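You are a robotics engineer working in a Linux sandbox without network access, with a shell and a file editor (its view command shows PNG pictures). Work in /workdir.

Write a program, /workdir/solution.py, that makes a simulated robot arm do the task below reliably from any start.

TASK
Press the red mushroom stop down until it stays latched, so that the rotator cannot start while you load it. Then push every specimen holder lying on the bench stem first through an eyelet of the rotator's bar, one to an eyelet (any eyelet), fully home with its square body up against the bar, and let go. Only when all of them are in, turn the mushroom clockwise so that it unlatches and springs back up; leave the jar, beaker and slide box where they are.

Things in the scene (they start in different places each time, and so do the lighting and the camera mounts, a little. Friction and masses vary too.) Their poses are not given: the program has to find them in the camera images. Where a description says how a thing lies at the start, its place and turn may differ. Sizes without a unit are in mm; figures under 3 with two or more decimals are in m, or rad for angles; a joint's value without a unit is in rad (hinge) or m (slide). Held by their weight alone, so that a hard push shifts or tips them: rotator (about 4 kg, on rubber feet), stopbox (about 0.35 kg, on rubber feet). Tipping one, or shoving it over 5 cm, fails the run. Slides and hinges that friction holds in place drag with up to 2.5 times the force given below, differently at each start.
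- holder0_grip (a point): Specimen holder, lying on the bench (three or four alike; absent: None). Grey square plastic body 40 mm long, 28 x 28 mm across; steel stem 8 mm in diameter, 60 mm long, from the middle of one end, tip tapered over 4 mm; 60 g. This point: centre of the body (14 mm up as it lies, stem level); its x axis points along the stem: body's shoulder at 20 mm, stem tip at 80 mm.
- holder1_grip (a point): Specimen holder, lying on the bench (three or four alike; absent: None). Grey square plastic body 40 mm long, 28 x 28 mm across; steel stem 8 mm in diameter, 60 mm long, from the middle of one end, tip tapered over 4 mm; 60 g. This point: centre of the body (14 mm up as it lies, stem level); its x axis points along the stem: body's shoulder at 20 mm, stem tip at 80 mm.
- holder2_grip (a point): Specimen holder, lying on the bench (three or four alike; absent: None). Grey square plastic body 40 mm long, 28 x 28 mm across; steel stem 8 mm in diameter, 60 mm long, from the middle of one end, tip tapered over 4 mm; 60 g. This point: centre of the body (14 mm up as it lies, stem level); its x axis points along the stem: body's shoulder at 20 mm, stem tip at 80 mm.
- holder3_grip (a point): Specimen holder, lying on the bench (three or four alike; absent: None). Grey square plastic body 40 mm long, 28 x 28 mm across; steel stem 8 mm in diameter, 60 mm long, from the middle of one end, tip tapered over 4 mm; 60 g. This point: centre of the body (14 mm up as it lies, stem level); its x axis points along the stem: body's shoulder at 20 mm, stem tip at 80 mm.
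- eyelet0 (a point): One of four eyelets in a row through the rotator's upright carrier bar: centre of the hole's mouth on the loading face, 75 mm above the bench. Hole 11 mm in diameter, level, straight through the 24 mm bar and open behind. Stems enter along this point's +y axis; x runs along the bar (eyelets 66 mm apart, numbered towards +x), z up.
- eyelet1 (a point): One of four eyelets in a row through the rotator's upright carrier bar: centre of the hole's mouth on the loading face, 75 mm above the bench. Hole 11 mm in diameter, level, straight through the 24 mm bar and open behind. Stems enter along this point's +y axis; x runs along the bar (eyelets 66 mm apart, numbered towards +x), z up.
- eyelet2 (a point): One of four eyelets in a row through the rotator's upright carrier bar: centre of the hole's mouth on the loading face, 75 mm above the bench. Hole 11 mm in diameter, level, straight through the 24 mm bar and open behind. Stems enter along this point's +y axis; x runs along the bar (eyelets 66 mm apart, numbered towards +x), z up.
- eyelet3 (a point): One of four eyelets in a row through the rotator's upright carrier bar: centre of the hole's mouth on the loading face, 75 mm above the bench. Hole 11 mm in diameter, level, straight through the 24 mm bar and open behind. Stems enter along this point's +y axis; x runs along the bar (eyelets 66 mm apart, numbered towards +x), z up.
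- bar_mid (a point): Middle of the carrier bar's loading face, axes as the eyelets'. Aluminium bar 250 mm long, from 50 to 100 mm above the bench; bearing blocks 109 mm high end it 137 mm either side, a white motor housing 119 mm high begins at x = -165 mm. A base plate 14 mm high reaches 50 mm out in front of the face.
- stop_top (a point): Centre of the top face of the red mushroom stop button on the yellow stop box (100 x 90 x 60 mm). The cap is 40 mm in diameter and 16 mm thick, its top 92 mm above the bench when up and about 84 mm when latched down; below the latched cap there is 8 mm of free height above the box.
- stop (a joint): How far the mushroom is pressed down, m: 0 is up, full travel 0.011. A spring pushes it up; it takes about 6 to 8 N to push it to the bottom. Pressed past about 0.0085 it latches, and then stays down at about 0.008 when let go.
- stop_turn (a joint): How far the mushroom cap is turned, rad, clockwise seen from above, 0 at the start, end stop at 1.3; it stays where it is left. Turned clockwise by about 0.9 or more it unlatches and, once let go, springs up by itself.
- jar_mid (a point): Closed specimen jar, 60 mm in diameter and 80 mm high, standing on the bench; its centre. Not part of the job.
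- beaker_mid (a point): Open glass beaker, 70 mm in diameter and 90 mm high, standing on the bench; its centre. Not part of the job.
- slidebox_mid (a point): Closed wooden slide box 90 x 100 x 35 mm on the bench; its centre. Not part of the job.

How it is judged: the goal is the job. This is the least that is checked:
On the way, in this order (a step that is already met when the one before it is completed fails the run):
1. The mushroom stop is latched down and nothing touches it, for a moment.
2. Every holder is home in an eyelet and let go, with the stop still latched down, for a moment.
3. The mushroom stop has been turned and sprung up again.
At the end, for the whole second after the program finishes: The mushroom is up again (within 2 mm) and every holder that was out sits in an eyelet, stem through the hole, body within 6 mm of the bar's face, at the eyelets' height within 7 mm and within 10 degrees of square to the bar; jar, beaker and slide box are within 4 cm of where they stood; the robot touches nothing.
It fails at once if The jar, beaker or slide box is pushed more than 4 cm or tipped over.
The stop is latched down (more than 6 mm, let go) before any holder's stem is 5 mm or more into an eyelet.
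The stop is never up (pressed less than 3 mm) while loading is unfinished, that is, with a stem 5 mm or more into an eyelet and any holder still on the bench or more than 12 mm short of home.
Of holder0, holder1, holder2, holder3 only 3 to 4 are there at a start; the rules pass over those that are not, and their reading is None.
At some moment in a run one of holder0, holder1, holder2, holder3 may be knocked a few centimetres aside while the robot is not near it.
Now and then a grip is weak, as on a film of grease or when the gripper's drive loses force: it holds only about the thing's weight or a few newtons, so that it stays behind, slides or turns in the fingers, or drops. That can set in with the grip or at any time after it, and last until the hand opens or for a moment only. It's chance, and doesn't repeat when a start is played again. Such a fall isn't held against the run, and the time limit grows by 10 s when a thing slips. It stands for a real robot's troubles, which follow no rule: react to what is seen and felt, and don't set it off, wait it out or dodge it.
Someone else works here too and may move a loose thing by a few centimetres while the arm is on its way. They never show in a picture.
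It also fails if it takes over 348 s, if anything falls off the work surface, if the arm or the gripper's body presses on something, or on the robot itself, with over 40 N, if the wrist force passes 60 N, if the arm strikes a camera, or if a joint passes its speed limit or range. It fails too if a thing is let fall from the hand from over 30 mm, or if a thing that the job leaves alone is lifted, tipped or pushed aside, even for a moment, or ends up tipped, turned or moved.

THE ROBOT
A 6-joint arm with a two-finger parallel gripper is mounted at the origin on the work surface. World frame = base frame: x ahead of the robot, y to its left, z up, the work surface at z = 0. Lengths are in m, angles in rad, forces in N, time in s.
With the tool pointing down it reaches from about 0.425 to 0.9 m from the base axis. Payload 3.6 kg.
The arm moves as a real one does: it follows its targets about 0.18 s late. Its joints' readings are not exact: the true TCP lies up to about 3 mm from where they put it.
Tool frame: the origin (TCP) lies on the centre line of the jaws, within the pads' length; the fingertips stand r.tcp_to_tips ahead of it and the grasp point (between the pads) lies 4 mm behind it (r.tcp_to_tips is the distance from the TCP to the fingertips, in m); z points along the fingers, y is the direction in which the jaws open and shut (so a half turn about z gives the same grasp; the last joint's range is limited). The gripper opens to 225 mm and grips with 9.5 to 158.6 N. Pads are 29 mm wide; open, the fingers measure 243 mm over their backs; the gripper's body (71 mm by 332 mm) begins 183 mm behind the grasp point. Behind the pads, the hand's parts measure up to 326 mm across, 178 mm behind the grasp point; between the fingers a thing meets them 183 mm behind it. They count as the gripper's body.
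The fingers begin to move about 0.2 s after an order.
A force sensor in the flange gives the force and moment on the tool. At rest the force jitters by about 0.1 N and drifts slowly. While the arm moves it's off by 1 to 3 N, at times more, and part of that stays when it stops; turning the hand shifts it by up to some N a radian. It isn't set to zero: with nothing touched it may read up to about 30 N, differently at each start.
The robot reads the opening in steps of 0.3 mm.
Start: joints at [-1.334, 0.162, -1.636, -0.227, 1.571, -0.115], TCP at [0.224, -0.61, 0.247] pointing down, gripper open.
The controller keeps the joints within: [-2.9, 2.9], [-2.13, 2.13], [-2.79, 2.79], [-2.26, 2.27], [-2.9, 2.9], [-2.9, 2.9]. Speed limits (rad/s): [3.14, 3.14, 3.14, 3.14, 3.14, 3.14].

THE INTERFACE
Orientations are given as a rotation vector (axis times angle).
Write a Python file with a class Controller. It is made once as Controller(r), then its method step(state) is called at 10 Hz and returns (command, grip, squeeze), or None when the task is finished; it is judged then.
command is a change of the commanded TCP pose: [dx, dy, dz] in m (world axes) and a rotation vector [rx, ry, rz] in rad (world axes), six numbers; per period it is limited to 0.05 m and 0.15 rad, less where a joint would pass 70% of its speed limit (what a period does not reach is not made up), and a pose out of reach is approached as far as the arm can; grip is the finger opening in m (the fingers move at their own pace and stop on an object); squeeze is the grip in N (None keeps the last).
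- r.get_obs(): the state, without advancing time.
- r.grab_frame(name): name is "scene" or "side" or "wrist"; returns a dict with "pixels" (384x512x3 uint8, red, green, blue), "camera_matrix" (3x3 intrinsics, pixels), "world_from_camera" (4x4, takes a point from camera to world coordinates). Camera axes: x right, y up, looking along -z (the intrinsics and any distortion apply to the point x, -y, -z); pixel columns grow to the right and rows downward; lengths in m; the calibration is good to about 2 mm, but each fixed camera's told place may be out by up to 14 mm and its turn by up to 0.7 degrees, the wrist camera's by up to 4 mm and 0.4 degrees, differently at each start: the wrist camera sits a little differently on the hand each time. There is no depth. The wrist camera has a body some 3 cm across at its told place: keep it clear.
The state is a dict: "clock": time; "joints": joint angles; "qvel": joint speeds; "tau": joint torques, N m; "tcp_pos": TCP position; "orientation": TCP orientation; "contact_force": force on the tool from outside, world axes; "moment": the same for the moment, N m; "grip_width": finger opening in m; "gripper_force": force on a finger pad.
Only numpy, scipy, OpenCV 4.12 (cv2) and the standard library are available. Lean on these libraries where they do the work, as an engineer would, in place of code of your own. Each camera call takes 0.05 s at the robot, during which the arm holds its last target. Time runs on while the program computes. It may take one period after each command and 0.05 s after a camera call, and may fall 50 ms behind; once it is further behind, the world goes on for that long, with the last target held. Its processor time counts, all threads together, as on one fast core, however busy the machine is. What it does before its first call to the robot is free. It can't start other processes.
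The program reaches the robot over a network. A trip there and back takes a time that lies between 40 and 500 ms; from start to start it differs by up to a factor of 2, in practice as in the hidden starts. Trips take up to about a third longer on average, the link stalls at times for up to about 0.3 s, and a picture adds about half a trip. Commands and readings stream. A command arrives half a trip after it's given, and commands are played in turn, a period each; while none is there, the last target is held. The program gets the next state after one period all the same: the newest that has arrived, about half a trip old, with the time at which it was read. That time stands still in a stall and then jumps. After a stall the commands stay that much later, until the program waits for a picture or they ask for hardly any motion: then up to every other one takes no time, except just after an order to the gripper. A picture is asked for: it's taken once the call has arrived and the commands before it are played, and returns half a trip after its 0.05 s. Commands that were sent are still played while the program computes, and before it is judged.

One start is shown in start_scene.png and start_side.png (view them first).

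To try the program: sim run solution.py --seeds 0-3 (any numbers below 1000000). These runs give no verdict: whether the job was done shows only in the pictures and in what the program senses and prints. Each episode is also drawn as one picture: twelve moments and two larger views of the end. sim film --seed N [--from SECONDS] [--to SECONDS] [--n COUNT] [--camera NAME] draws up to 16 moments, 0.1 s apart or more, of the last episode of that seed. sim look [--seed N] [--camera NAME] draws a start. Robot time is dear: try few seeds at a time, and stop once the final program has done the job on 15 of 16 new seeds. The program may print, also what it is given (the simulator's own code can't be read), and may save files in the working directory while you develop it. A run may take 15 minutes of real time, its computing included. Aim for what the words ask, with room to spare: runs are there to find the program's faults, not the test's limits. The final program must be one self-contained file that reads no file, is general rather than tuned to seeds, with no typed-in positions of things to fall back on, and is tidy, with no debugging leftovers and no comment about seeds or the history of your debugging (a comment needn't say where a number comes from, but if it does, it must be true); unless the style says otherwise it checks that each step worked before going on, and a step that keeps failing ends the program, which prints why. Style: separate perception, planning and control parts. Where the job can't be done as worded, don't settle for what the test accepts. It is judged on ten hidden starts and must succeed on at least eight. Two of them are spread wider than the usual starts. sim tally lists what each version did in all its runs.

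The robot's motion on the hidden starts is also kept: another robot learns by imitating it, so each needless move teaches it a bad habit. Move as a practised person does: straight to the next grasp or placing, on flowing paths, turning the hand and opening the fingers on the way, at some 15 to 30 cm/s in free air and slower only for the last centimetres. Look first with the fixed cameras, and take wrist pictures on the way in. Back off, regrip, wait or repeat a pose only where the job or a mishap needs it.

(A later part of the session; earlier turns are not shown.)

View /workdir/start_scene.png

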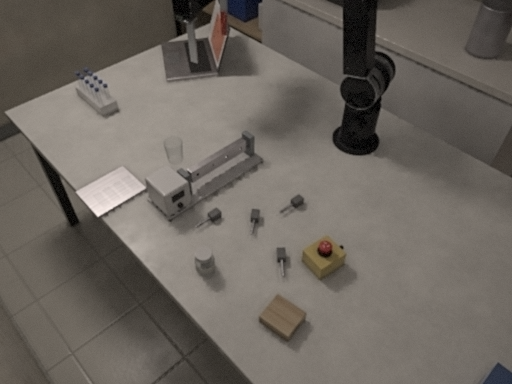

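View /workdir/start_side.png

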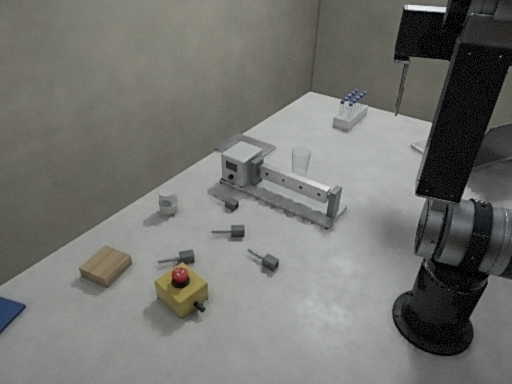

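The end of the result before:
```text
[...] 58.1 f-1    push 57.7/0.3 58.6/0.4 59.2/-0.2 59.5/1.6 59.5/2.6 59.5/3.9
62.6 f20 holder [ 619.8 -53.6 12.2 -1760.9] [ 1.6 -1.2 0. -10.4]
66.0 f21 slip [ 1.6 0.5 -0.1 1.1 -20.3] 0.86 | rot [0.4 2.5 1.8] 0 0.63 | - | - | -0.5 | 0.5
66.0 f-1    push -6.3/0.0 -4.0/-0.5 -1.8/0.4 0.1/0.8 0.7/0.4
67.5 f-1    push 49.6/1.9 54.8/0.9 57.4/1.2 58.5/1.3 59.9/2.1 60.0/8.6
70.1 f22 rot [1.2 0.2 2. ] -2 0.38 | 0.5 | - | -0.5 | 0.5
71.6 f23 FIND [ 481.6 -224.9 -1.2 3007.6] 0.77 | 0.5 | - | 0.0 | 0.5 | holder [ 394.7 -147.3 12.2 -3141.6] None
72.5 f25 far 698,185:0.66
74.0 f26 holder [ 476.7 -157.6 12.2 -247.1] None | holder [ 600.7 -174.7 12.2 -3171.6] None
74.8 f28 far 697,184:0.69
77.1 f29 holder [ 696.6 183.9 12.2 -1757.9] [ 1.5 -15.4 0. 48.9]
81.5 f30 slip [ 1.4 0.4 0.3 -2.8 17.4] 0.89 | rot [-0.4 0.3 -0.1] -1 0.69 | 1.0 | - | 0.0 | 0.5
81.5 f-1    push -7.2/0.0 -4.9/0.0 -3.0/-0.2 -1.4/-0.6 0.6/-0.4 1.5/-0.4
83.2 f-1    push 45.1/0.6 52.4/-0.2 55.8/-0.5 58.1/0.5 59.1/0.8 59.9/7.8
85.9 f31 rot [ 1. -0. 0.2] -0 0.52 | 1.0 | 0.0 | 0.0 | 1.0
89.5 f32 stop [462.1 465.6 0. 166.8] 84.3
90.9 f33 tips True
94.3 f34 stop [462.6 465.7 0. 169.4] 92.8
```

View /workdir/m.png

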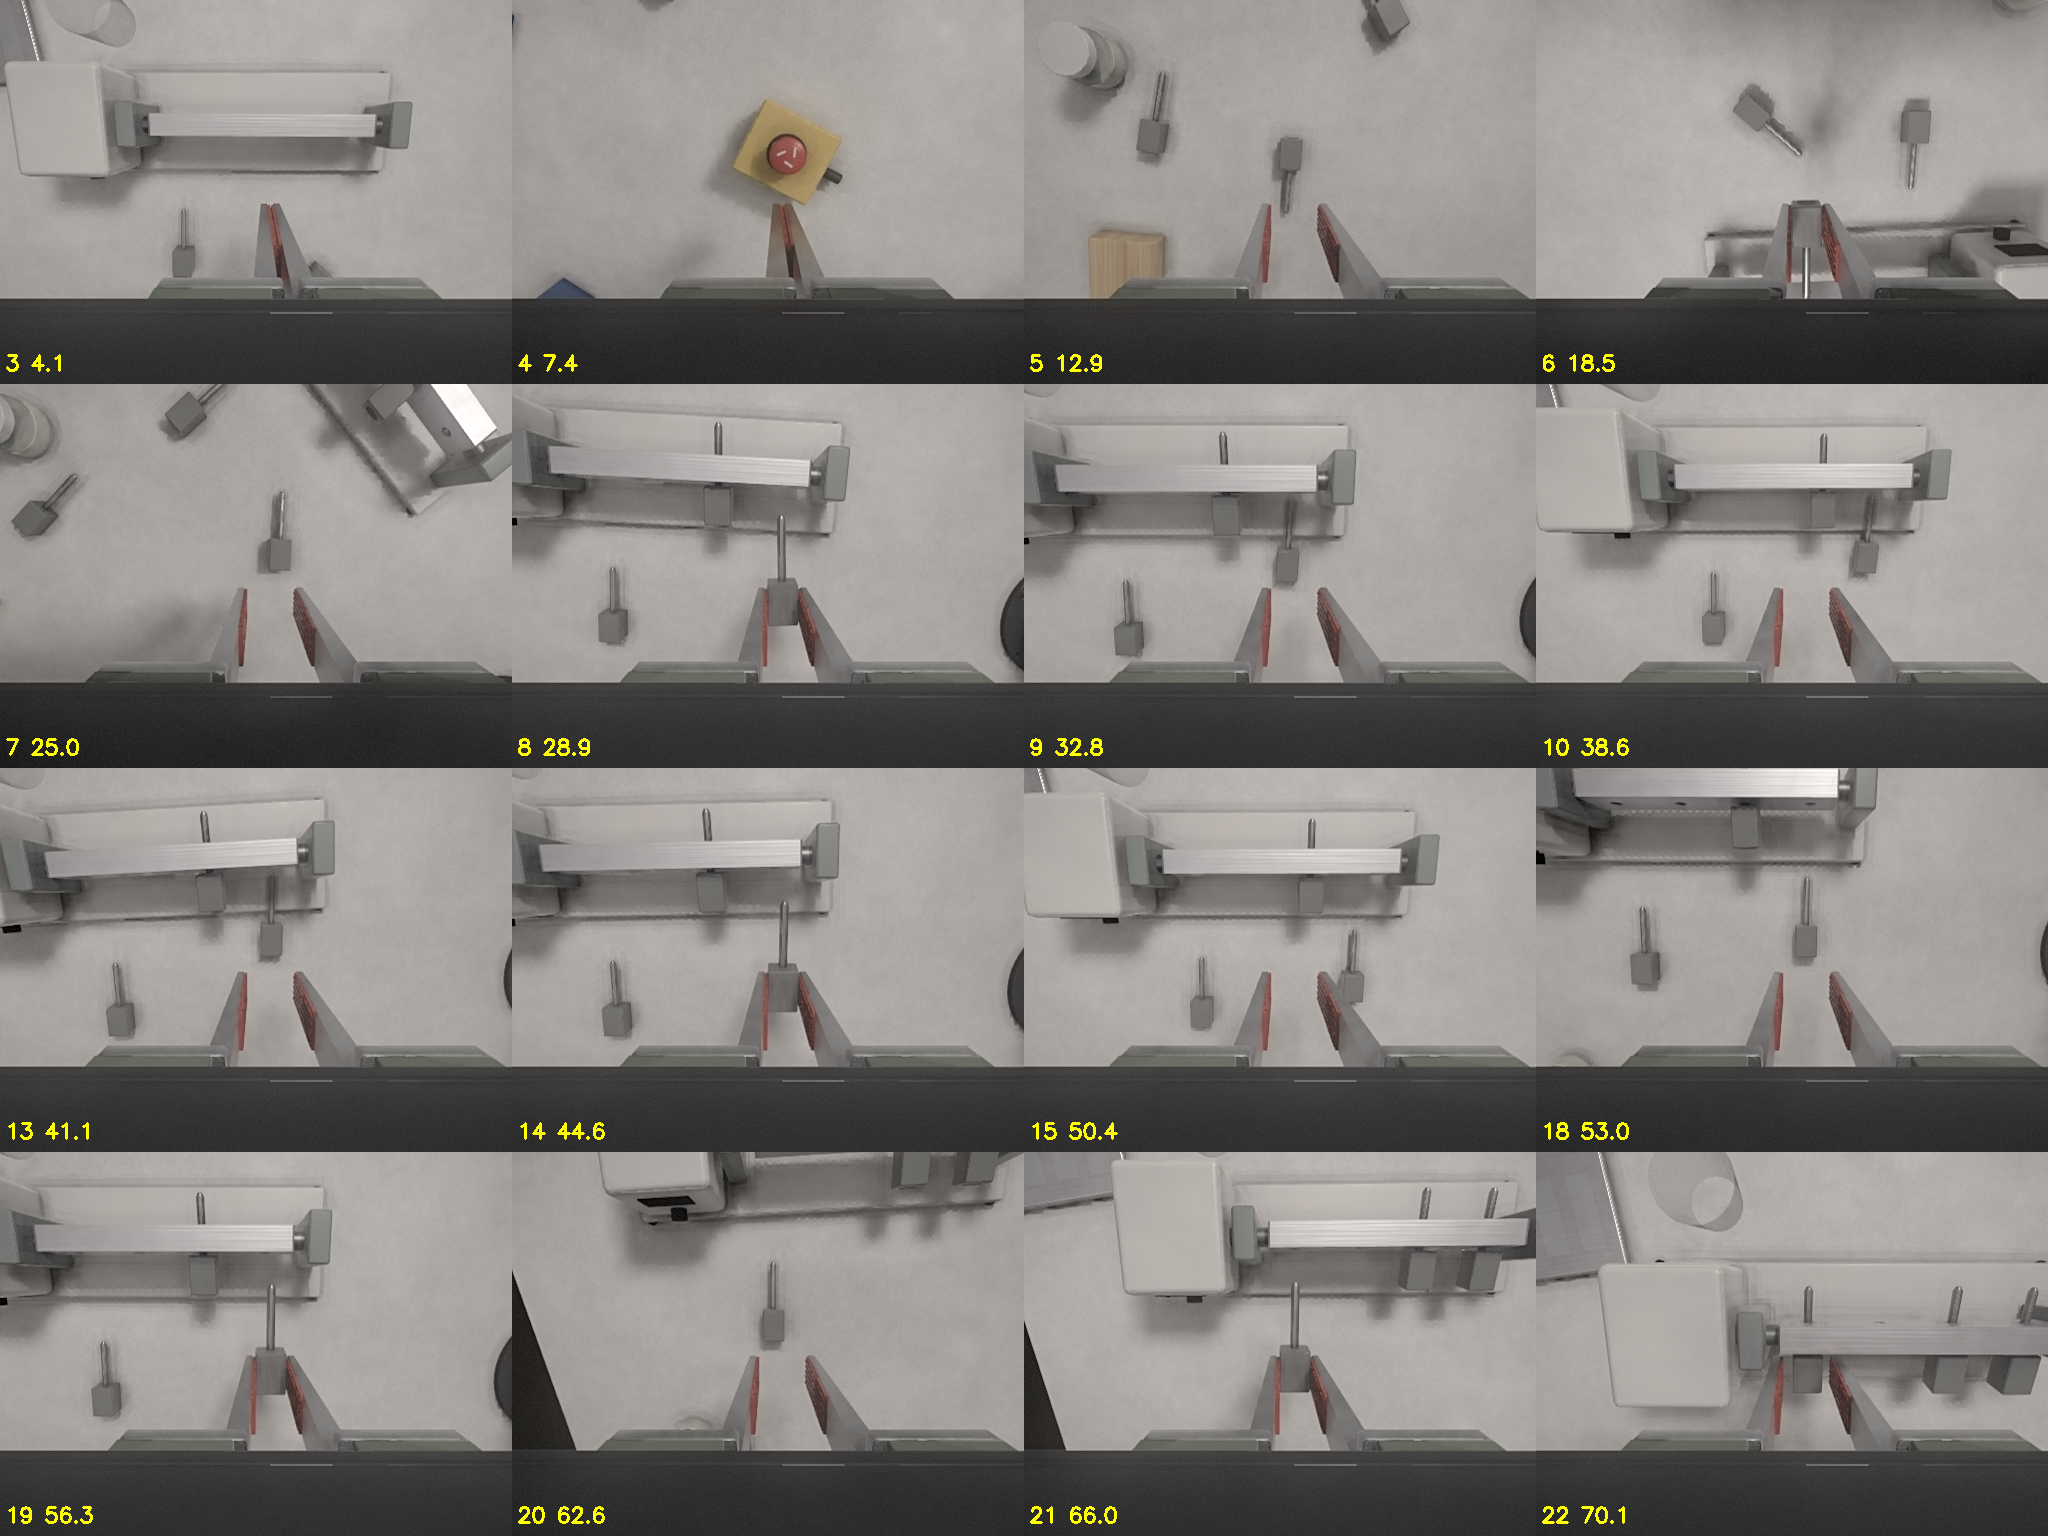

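```bash
cd /workdir && python3 - <<'E'
import re,ast
s=open('solution.py').read()
t=ast.parse(s);names=set()
for n in ast.walk(t):
    if isinstance(n,(ast.FunctionDef,ast.ClassDef)): names.add(n.name)
    if isinstance(n,ast.Name): names.add(n.id)
    if isinstance(n,ast.alias): names.add(n.asname or n.name)
    if isinstance(n,ast.arg): names.add(n.arg)
import builtins
print([n for n in names if len(re.findall(r'\b'+n+r'\b',s))<2 and not hasattr(builtins,n)])
print([(i+1,len(l)) for i,l in enumerate(s.split('\n')) if len(l)>118], len(s.split('\n')))
E
sed -n '/^class Job/,$p' solution.py
```

```text
['Controller']
[] 1498
class Job:
    """The steps of the job, and what is known of the bench."""

    def __init__(self, robot):
        self.arm, self.cameras, self.tips = Arm(robot), Cameras(robot), robot.tcp_to_tips
        self.rotator = self.stop = None
        self.holders = []     # poses of those on the bench
        self.shortfalls = {}  # eyelet: how far short of home its holder is
        self.nudged = set()   # eyelets whose holders have been pushed home a second time
        self.phantoms = []    # places that looked like a holder from afar only
        self.count = 3        # holders known to exist
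        self.bench = 0.0      # the bench's height by the arm's readings, felt at the stop
        self.doubt = False    # whether a loaded holder seems to have left its eyelet
        self.misses = 0       # of the eyelet by the stem, since the last holder went in
        self.mishaps = 0

    def run(self):
        self.look_around()
        rough = self.rotator
        yield from self.survey_rotator(opening=0.0)
        self.shift_rough_poses((self.rotator - rough) * [1, 1, 0, 0])
        yield from self.latch_stop()
        yield from self.load_holders()
        yield from self.grip_cap()
        while not self.looks_loaded():
            self.mishap("the rotator does not look fully loaded")
            yield from self.arm.grip(CAP_OPENING)
            yield from self.take_stock()
            false_alarm = self.loaded()
            yield from self.load_holders()
            yield from self.grip_cap()
            if false_alarm:
                break
        yield from self.release_stop()

    def mishap(self, what):
        print(f"{self.arm.state['clock']:.1f} s: {what}")
        self.mishaps += 1
        if self.mishaps > 14:
            raise Failure(f"too many mishaps, the last: {what}")

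    # ---- Looking ----

    def look_around(self):
        """Find everything roughly with the fixed cameras, brought into line with each other."""
        views = dict(zip(Cameras.FIXED, self.cameras.fixed()))
        self.cameras.calibrate_wrist()
        sightings = {name: (*spot_rotator(view), spot_cap(view)) for name, view in views.items()}
        best, score, _ = max(sightings.values(), key=lambda sighting: sighting[1])
        caps = [cap for _, _, cap in sightings.values() if cap is not None]
        if score < 0.2 or not caps:
            raise Failure("the fixed cameras do not show both the rotator and the stop")
        ends = {name: to_world(pose, BEARINGS.mean(axis=1)) for name, (pose, _, _) in sightings.items()
                if pose is not None and apart(pose, best) < 0.08 and abs(wrap(pose[3] - best[3])) < 0.1}
        mean_ends, mean_cap = np.mean(list(ends.values()), axis=0), np.mean(caps, axis=0)
        for name, seen in ends.items():
            cap = sightings[name][2]
            self.cameras.register(name, views[name], np.vstack([seen, mean_cap if cap is None else cap]),
                                  np.vstack([mean_ends, mean_cap]))
        along = mean_ends[0] - mean_ends[1]
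        self.rotator = np.array([*mean_ends.mean(axis=0)[:2], 0, np.arctan2(along[1], along[0])])
        self.stop = np.array([*mean_cap[:2], 0, 0])
        self.holders = self.holders_from_afar(list(views.values()))

    def shift_rough_poses(self, shift):
        self.cameras.fixed_shift = shift[:3]
        self.stop = self.stop + shift
        self.holders = [pose + shift for pose in self.holders]

    def may_lie_at(self, point):
        """Whether a loose holder can be at a place: within reach, and not inside a known thing."""
        solid = [(self.rotator, box) for box in (*BEARINGS, HOUSING)]
        return (in_workspace(point) and apart(point, self.stop) > 45 * MM
                and to_local(self.rotator, point[:3])[1] < 0 and clearance(point[None, :3], solid) > 10 * MM)

    def fixtures(self):
        """(pose, box) of all that stands above the rotator's base plate."""
        seated = [shifted(seat_pose(self.rotator, e), x=-short) for e, short in self.shortfalls.items()]
        return [(self.rotator, box) for box in (BAR, *BEARINGS, HOUSING)] + holder_boxes(seated)

    def hide_fixtures(self, view):
        for pose, box in self.fixtures():
            view.hide(to_world(pose, corners(box + [[-5 * MM], [5 * MM]])))
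        return view

    def holders_from_afar(self, views):
        def wanted(point):
            return self.may_lie_at(point) and all(apart(point, place) > 30 * MM for place in self.phantoms)

        found = holders_in_fixed_views([self.hide_fixtures(view) for view in views], wanted)
        found = found[:len(EYELET_X) - len(self.shortfalls)]
        self.count = max(self.count, sum(score > CERTAIN_FROM_AFAR for _, score in found))
        return [pose for pose, _ in found]

    def holders_from_above(self, view, wanted):
        """Exact poses of the loose holders in a wrist view."""
        found = spot_holders(view, holder_model, lambda point: self.may_lie_at(point) and wanted(point), 5)
        poses = [measure_holder(view, self.resting(pose), 6 * MM) for pose, score in found if score > 0.15]
        return [pose for pose in poses if pose is not None]

    def resting(self, pose):
        """A holder's pose at the height of what it lies on: the bench or the rotator's plate."""
        on_plate = clearance(at_height(pose, 0)[None, :3], [(self.rotator, PLATE)]) < 0
        return at_height(pose, self.bench + BODY_HALF + PLATE[1, 2] * on_plate)

    def survey_rotator(self, opening):
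        """Measure the rotator with the wrist camera; returns the view."""
        for _ in range(ATTEMPTS):
            above = shifted(at_height(self.rotator, 0), 0, -100 * MM, 160 * MM, np.pi / 2)
            yield from self.arm.travel(reachable(above), opening)
            view = self.cameras.wrist()
            pose, support = find_rotator(view, self.rotator)
            if support > 0.45:
                self.rotator = pose
                return view
            self.mishap("the rotator is not where it was seen")
            pose, score = max(map(spot_rotator, self.cameras.fixed()), key=lambda result: result[1])
            if score > 0.25:
                self.rotator = pose
        raise Failure("the rotator cannot be measured")

    def take_stock(self):
        """With an empty hand, find out anew which holders are in the eyelets and which are not."""
        view = yield from self.survey_rotator(Grasp.opening)
        self.shortfalls, self.doubt = seated_holders(view, self.rotator), False
        near = self.holders_from_above(self.hide_fixtures(view), lambda point: True)
        far = self.holders_from_afar(self.cameras.fixed())
        self.holders = near + [pose for pose in far if all(apart(pose, other) > 35 * MM for other in near)]
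        yield from self.arm.resynchronise(2 * MM)

    def search_bench(self):
        """Look for a lost holder from several places before the rotator, until one is found."""
        for x, y in np.array([[0, -220], [-150, -220], [-150, -420], [50, -420]]) * MM:
            above = shifted(at_height(self.rotator, 0), x, y, 200 * MM, np.pi / 2)
            yield from self.arm.travel(reachable(above), Grasp.opening)
            self.holders = (self.holders_from_above(self.hide_fixtures(self.cameras.wrist()), lambda point: True)
                            or self.holders_from_afar(self.cameras.fixed()))
            yield from self.arm.resynchronise(3 * MM)
            if self.holders:
                return
        raise Failure("a holder is nowhere to be seen")

    # ---- The stop ----

    def look_at_stop(self, yaw, setback, opening):
        """Go above the stop and measure it with the wrist camera."""
        for _ in range(ATTEMPTS):
            above = overhead(with_yaw_near(self.stop, yaw, UNLATCH_TURN), setback)
            yield from self.arm.travel(above, opening)
            seen = measure_stop(self.cameras.wrist())
            if seen is not None:
                self.stop = seen[0]
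                return
            self.mishap("the stop is not where it was seen")
            caps = [cap for cap in map(spot_cap, self.cameras.fixed()) if cap is not None] or [self.stop[:3]]
            self.stop = np.array([*np.mean(caps, axis=0)[:2], 0, 0])
            setback += 25 * MM
        raise Failure("the stop cannot be measured")

    def latch_stop(self):
        yaw = self.arm.target[3]
        if self.holders:
            index, _, grasp = self.next_load(np.append(self.stop[:3], yaw))
            yaw = grasp.hand(self.holders[index])[3]
        for _ in range(ATTEMPTS):
            yield from self.look_at_stop(yaw, 50 * MM, 0.0)
            if (yield from self.press(np.array([*self.stop[:2], CAP_UP + self.tips, self.arm.target[3]]))):
                return
            self.mishap("the stop did not latch")
        raise Failure("the stop does not latch")

    def press(self, touch):
        """Press the cap to the bottom with the closed fingers; returns whether it stayed down."""
        arm, push = self.arm, Push(self.arm, touch, [0, 0, -1])
        yield from arm.move(Waypoint(touch + UP * 22 * MM, NEAR_SPEED, 25 * MM),
                            Waypoint(touch + UP * 5 * MM, NEAR_SPEED),
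                            Waypoint(touch - UP * 11 * MM, 0.012), until=lambda: push.exceeds(2.2))
        if not (yield from arm.wait(1.2, lambda: push.exceeds(2.2))):
            return False
        top = push.onset(2.2)
        if top > 6.5 * MM:  # met at the latched height
            return True
        self.bench = -top
        yield from arm.move(Waypoint(touch - UP * (top + CAP_TRAVEL), 0.012), until=lambda: push.exceeds(20))
        yield from arm.wait(0.2, lambda: push.exceeds(20))
        yield from arm.move(Waypoint(touch - UP * (top - 3 * MM), 0.018), until=lambda: push.exceeds(np.inf))
        yield from arm.wait(1.5, lambda: push.read()[0] < push.way_back()[0][0] - 4.5 * MM)
        spring = [force for depth, force in push.way_back() if top + MM < depth < top + 7.5 * MM]
        return push.way_back()[0][0] > top + 8.5 * MM and min(spring, default=0) < 1.8

    def grip_cap(self):
        """Take the latched cap between the fingers; they are still closing when this returns."""
        arm = self.arm
        yield from self.look_at_stop(arm.target[3], 0.0, CAP_OPENING)
        yield from arm.resynchronise(4 * MM)
        hold = np.array([*self.stop[:2], self.bench + CAP_LATCHED - 13 * MM + self.tips, arm.target[3]])
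        yield from arm.move(Waypoint(hold + UP * 45 * MM, NEAR_SPEED, 20 * MM),
                            Waypoint(hold + UP * 18 * MM, NEAR_SPEED), Waypoint(hold, 0.06))
        yield from arm.grip(0.0, 0.3, CAP_SQUEEZE)

    def release_stop(self):
        """Turn the gripped cap clockwise, let go, and see that it has sprung up."""
        arm = self.arm
        for attempt in range(ATTEMPTS):
            if attempt:
                self.mishap("the stop did not spring up")
                yield from self.grip_cap()
            yield from arm.wait(1.5, lambda: arm.state["gripper_force"] > 5)
            if abs(arm.width - 2 * CAP_RADIUS) < 4 * MM:
                pressed = arm.target - UP * 3.3 * MM  # bearing down keeps the light box from turning along
                turned = shifted(pressed, yaw=-FURTHER_TURN if attempt else -UNLATCH_TURN)
                yield from arm.move(Waypoint(pressed, 0.02), Waypoint(turned, 0.2))
            yield from arm.grip(CAP_OPENING)
            yield from arm.move(Waypoint(overhead(arm.target), NEAR_SPEED))
            seen = measure_stop(self.cameras.wrist())
            if seen is not None and seen[1] > (CAP_UP + CAP_LATCHED) / 2:
                return
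        raise Failure("the stop does not unlatch")

    # ---- The holders ----

    def obstacles(self, holder=None):
        others = [pose for pose in self.holders if pose is not holder]
        return self.fixtures() + holder_boxes(others) + [(self.rotator, PLATE), (self.stop, STOP_BOX)]

    def grasp_for(self, holder, eyelet, hand):
        return plan_grasp(holder, seat_pose(self.rotator, eyelet), hand[3], self.obstacles(holder), self.tips)

    def next_load(self, hand):
        """The nearest holder that there is room to grasp: its index, its eyelet and the grasp."""
        seats = {e: seat_pose(self.rotator, e) for e in range(len(EYELET_X)) if e not in self.shortfalls}
        options = [(i, e, self.grasp_for(self.holders[i], e, hand)) for i, e in assign_eyelets(self.holders, seats)]
        i, e, grasp = min(options, key=lambda option: (option[2] is None, apart(self.holders[option[0]], hand)))
        return i, e, grasp or choose_side(self.holders[i], seats[e], hand[3])

    def short_eyelets(self):
        return [eyelet for eyelet, shortfall in self.shortfalls.items()
                if shortfall > (4.2 if eyelet in self.nudged else 2.8) * MM]

    def loaded(self):
        return (not self.doubt and not self.short_eyelets() and len(self.shortfalls) >= self.count
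                and (not self.holders or len(self.shortfalls) == len(EYELET_X)))

    def load_holders(self):
        while not self.loaded():
            if self.short_eyelets():
                self.mishap("a holder is not fully home")
                yield from self.reseat(self.short_eyelets()[0])
            elif self.holders and not self.doubt:
                yield from self.load_next()
            else:
                self.mishap("a holder is unaccounted for")
                self.phantoms = []
                yield from self.take_stock()
                if not self.holders and len(self.shortfalls) < self.count:
                    yield from self.search_bench()

    def looks_loaded(self):
        """Whether the fixed cameras show the holders in line in their eyelets, and none left over."""
        scene, = self.cameras.fixed(["scene"])
        return tips_in_line(scene, self.rotator, self.shortfalls) and (
            len(self.shortfalls) == len(EYELET_X)
            or not self.holders_from_afar([scene] + self.cameras.fixed(["side"])))

    def check_seated(self, view):
        """Note any loaded holder that has come out, partly or wholly; returns the eyelets seen filled."""
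        seen = seated_holders(view, self.rotator)
        around_tip = [STEM_TIP, 0, 0] + CIRCLE * 18 * MM
        for eyelet in self.shortfalls:
            if eyelet in seen:
                self.shortfalls[eyelet] = seen[eyelet]
            elif view.sees(view.project(to_world(seat_pose(self.rotator, eyelet), around_tip))).all():
                self.doubt = True
        return seen.keys()

    def load_next(self):
        """Try to bring one holder from the bench into an eyelet."""
        index, eyelet, grasp = self.next_load(self.arm.target)
        if not (yield from self.look_at_holder(index, grasp)):
            return
        grasp = self.grasp_for(self.holders[index], eyelet, self.arm.target)
        if grasp is None:
            self.mishap("there is no room for the fingers beside a holder")
            return
        holder = self.holders.pop(index)
        yield from self.pick_up(holder, grasp)
        if not (yield from self.carry_and_insert(grasp, eyelet)):
            yield from self.free_hand(grasp, holder)

    def look_at_holder(self, index, grasp):
        """Go above a holder and measure it; returns whether it can be grasped from there."""
        guess = self.holders[index]
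        yield from self.arm.travel(overhead(grasp.hand(guess), 30 * MM), grasp.opening)
        view = self.hide_fixtures(self.cameras.wrist())
        pose = measure_holder(view, self.resting(guess), 24 * MM, SURE_SCORE)
        if pose is None:
            others = [other for other in self.holders if other is not guess]
            found = self.holders_from_above(view, lambda point: all(apart(point, o) > 25 * MM for o in others))
            pose = min(found, key=lambda candidate: apart(candidate, guess), default=None)
        if pose is None:
            self.mishap("a holder is not where it was seen")
            self.phantoms.append(guess)
            self.holders = self.holders_from_afar(self.cameras.fixed())
            return False
        self.holders[index] = pose
        if apart(pose, guess) > (70 * MM if in_plain_view(view, pose) else 15 * MM):
            self.mishap("a holder has been moved")
            return False
        return True

    def pick_up(self, holder, grasp):
        arm, hand = self.arm, grasp.hand(holder)
        arm.opening = grasp.opening
        yield from arm.resynchronise(7 * MM)
        yield from arm.move(Waypoint(at_height(hand, TRAVEL_HEIGHT - 15 * MM), blend=30 * MM),
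                            Waypoint(hand + UP * 25 * MM, 0.2), Waypoint(hand, 0.08))
        yield from arm.grip(0.0, 0.5, HOLDER_SQUEEZE)
        under_bar = to_local(self.rotator, to_world(holder, [STEM_TIP, 0, 0]))[1] + 20 * MM
        arm.exit = [Waypoint(lift_off(hand), NEAR_SPEED, 3 * MM)]
        if under_bar > 0:
            arm.exit.append(Waypoint(lift_off(hand) - self.inward * (under_bar + 20 * MM), 0.08, 10 * MM))

    @property
    def inward(self):
        return np.append(turn(self.rotator[3])[:, 1], 0)

    def carry_and_insert(self, grasp, eyelet):
        """Carry the held holder to an eyelet, push it home and let go; returns whether that worked."""
        arm = self.arm
        for _ in range(1 if grasp.backward else 2):
            before = grasp.hand(shifted(seat_pose(self.rotator, eyelet), x=-82 * MM))
            if not (yield from arm.travel(overhead(before), until=arm.fingers_empty)):
                self.mishap("the holder slipped out of the fingers")
                return False
            view = self.cameras.wrist()
            held = self.measure_grasp(view, grasp, SAG - 0.02)
            if held is None or held.along > SHOULDER - PAD_HALF - 2 * MM:
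                self.mishap("the holder has shifted in the fingers")
                return False
            if not grasp.backward:  # the other way round, the hand hides most of the rotator
                self.update_rotator(view)
                self.check_seated(view)
            if (yield from self.insert(held, eyelet)):
                return True
            self.mishap("the stem did not go in")
            self.misses += 1
            if self.misses == len(AIM_OFFSETS):
                raise Failure("no stem will go into the eyelet")
        return False

    @staticmethod
    def measure_grasp(view, grasp, most_tilt):
        """The grasp as the wrist camera sees it, or None if the holder is not level in the fingers."""
        slip, support = measure_slip(view, grasp.holder(view.hand))
        recognised = support > (0.4 if grasp.backward else 0.55)
        return grasp.corrected(slip) if recognised and abs(slip[4]) < most_tilt else None

    def update_rotator(self, view, search=True):
        pose, support = measure_rotator(view, self.rotator)
        if search and support < 0.5:
            pose, support = max((pose, support), find_rotator(view, self.rotator), key=lambda fit: fit[1])
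        if support > 0.45:
            along = to_local(self.rotator, pose[:3])[0]  # from one end of the bar this is seen poorly
            self.rotator = shifted(pose, x=-0.6 * along) if abs(along) < 4 * MM else pose

    def thread(self, mouth):
        """Feel the stem's tip into an eyelet; returns whether it went in.

        The path slows to a crawl just inside, so that a blocked stem hardly shoves the rotator.
        """
        inward = self.inward
        push = Push(self.arm, mouth, inward[:3])

        def decided():
            depth, force = push.read()
            return depth > 2.8 * MM or force > 6

        if (yield from self.arm.move(
                Waypoint(mouth - inward * 18 * MM, NEAR_SPEED, 10 * MM), Waypoint(mouth - inward * 7 * MM, 0.04),
                Waypoint(mouth + inward * 4 * MM, 0.02), Waypoint(mouth + inward * 7 * MM, 0.002), until=decided)):
            yield from self.arm.wait(1.0, decided)
        return decided() and not push.exceeds(6)

    def slide_home(self, contact, home, speed, lead_in=()):
        """Push on from `contact` until the bar is felt; returns how far short of `home`, and if felt."""
        arm, inward = self.arm, self.inward
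        push, full = Push(arm, contact, inward[:3]), (home - contact) @ inward

        def resisted():
            depth, force = push.read()
            return force > (3.5 if depth > full - 2 * MM else 9)

        felt = not (yield from arm.move(*lead_in, Waypoint(home - inward * 3.5 * MM, speed), Waypoint(home, 0.012),
                                        Waypoint(home + inward * 3.5 * MM, 0.002), until=resisted))
        felt = felt or (yield from arm.wait(0.7, resisted))
        return full - push.read()[0], felt

    def insert(self, grasp, eyelet):
        """Thread the stem, slide the holder home and let go; or plan the way out and return False."""
        arm, inward = self.arm, self.inward
        level = grasp.hand(shifted(seat_pose(self.rotator, eyelet), 0, *AIM_OFFSETS[self.misses]))
        home = level + UP * grasp.droop * (SHOULDER + BAR[1, 1] / 2)
        mouth = level + UP * grasp.droop * STEM_TIP - inward * (STEM_TIP - SHOULDER)
        short, felt = np.inf, False
        if (yield from self.thread(mouth)):
            short, felt = yield from self.slide_home(mouth, home, 0.08 if grasp.droop < 0.02 else 0.03)
        if short > 4 * MM or arm.fingers_empty() or not (
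                felt or self.measure_grasp(self.cameras.wrist(), grasp, 2 * SAG)):
            arm.exit = [Waypoint(mouth - inward * 10 * MM, 0.07), Waypoint(mouth - inward * 22 * MM, 0.05)]
            return False
        self.shortfalls[eyelet], self.misses = 0.0, 0
        self.count = max(self.count, len(self.shortfalls))
        yield from arm.move(Waypoint(home - inward * (short + 0.4 * MM)))  # let go under load, it would spring back
        yield from arm.grip(Grasp.opening, 0.3)
        if not (felt and self.holders):
            yield from arm.wait(0.2)
            view = self.cameras.wrist()
            if not grasp.backward:
                self.update_rotator(view, search=False)
            filled = self.check_seated(view)
            self.doubt |= not felt and eyelet not in filled
        return True

    def reseat(self, eyelet):
        """Nudge a holder that sits short in its eyelet home with the closed fingers."""
        seat, shortfall = seat_pose(self.rotator, eyelet), self.shortfalls[eyelet]
        behind = Grasp(False, along=-(SHOULDER + 3.5 * MM + PAD_HALF), rise=-4 * MM)
        home, contact = behind.hand(seat), behind.hand(shifted(seat, x=-shortfall, z=-SAG * shortfall))
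        arm, inward = self.arm, self.inward
        yield from arm.travel(overhead(contact - inward * 20 * MM), 0.0)
        yield from arm.resynchronise(4 * MM)
        yield from arm.wait(1.5, arm.fingers_empty)
        yield from self.slide_home(contact, home, 0.025, [Waypoint(contact - inward * 20 * MM, NEAR_SPEED, 10 * MM),
                                                          Waypoint(contact - inward * 6 * MM, 0.05)])
        arm.exit = [Waypoint(home - inward * 12 * MM, 0.04, 4 * MM)]
        self.nudged.add(eyelet)
        yield from self.take_stock()

    def free_hand(self, grasp, origin):
        """After a mishap, lay down whatever is still in the fingers, and look for the holder anew."""
        arm = self.arm
        at_rotator = bool(arm.exit) or self.misses > 0
        yield from arm.travel(overhead(arm.exit[-1].pose if arm.exit else arm.target))
        yield from arm.resynchronise(3 * MM)
        if arm.width > STEM_RADIUS:
            self.count = max(self.count, len(self.shortfalls) + 1)
            place = parking_place(self.rotator, arm.target, holder_boxes(self.holders) + [(self.stop, STOP_BOX)])
            yield from self.lay_down(grasp, origin if place is None else place, 0.0 if place is None else 50 * MM)
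            guess = grasp.holder(arm.target)
        else:
            guess = origin if apart(arm.target, origin) < 0.1 else grasp.holder(arm.target)
        if at_rotator:
            yield from self.take_stock()
        else:
            self.holders.append(self.resting(guess))

    def lay_down(self, grasp, place, draw):
        """Lower the holder until it lies on the bench, drawing it back so that a hanging stem trails."""
        arm, hand = self.arm, grasp.hand(self.resting(place))
        start = at_height(grasp.hand(shifted(place, x=draw)), 105 * MM)
        push = Push(arm, start, [0, 0, -1])
        arm.squeeze = LIGHT_SQUEEZE
        if (yield from arm.move(Waypoint(overhead(start), blend=20 * MM), Waypoint(start, NEAR_SPEED),
                                Waypoint(hand + (start - hand) * 0.15, 0.04), Waypoint(hand + UP * MM, 0.02),
                                until=lambda: push.exceeds(10))):
            yield from arm.wait(0.1)
        yield from arm.grip(Grasp.opening)


class Controller:
    def __init__(self, r):
        self.steps = Job(r).run()

    def step(self, state):
        try:
            return next(self.steps, None)
        except Failure as failure:
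            print(f"Giving up: {failure}.")
            return None
```

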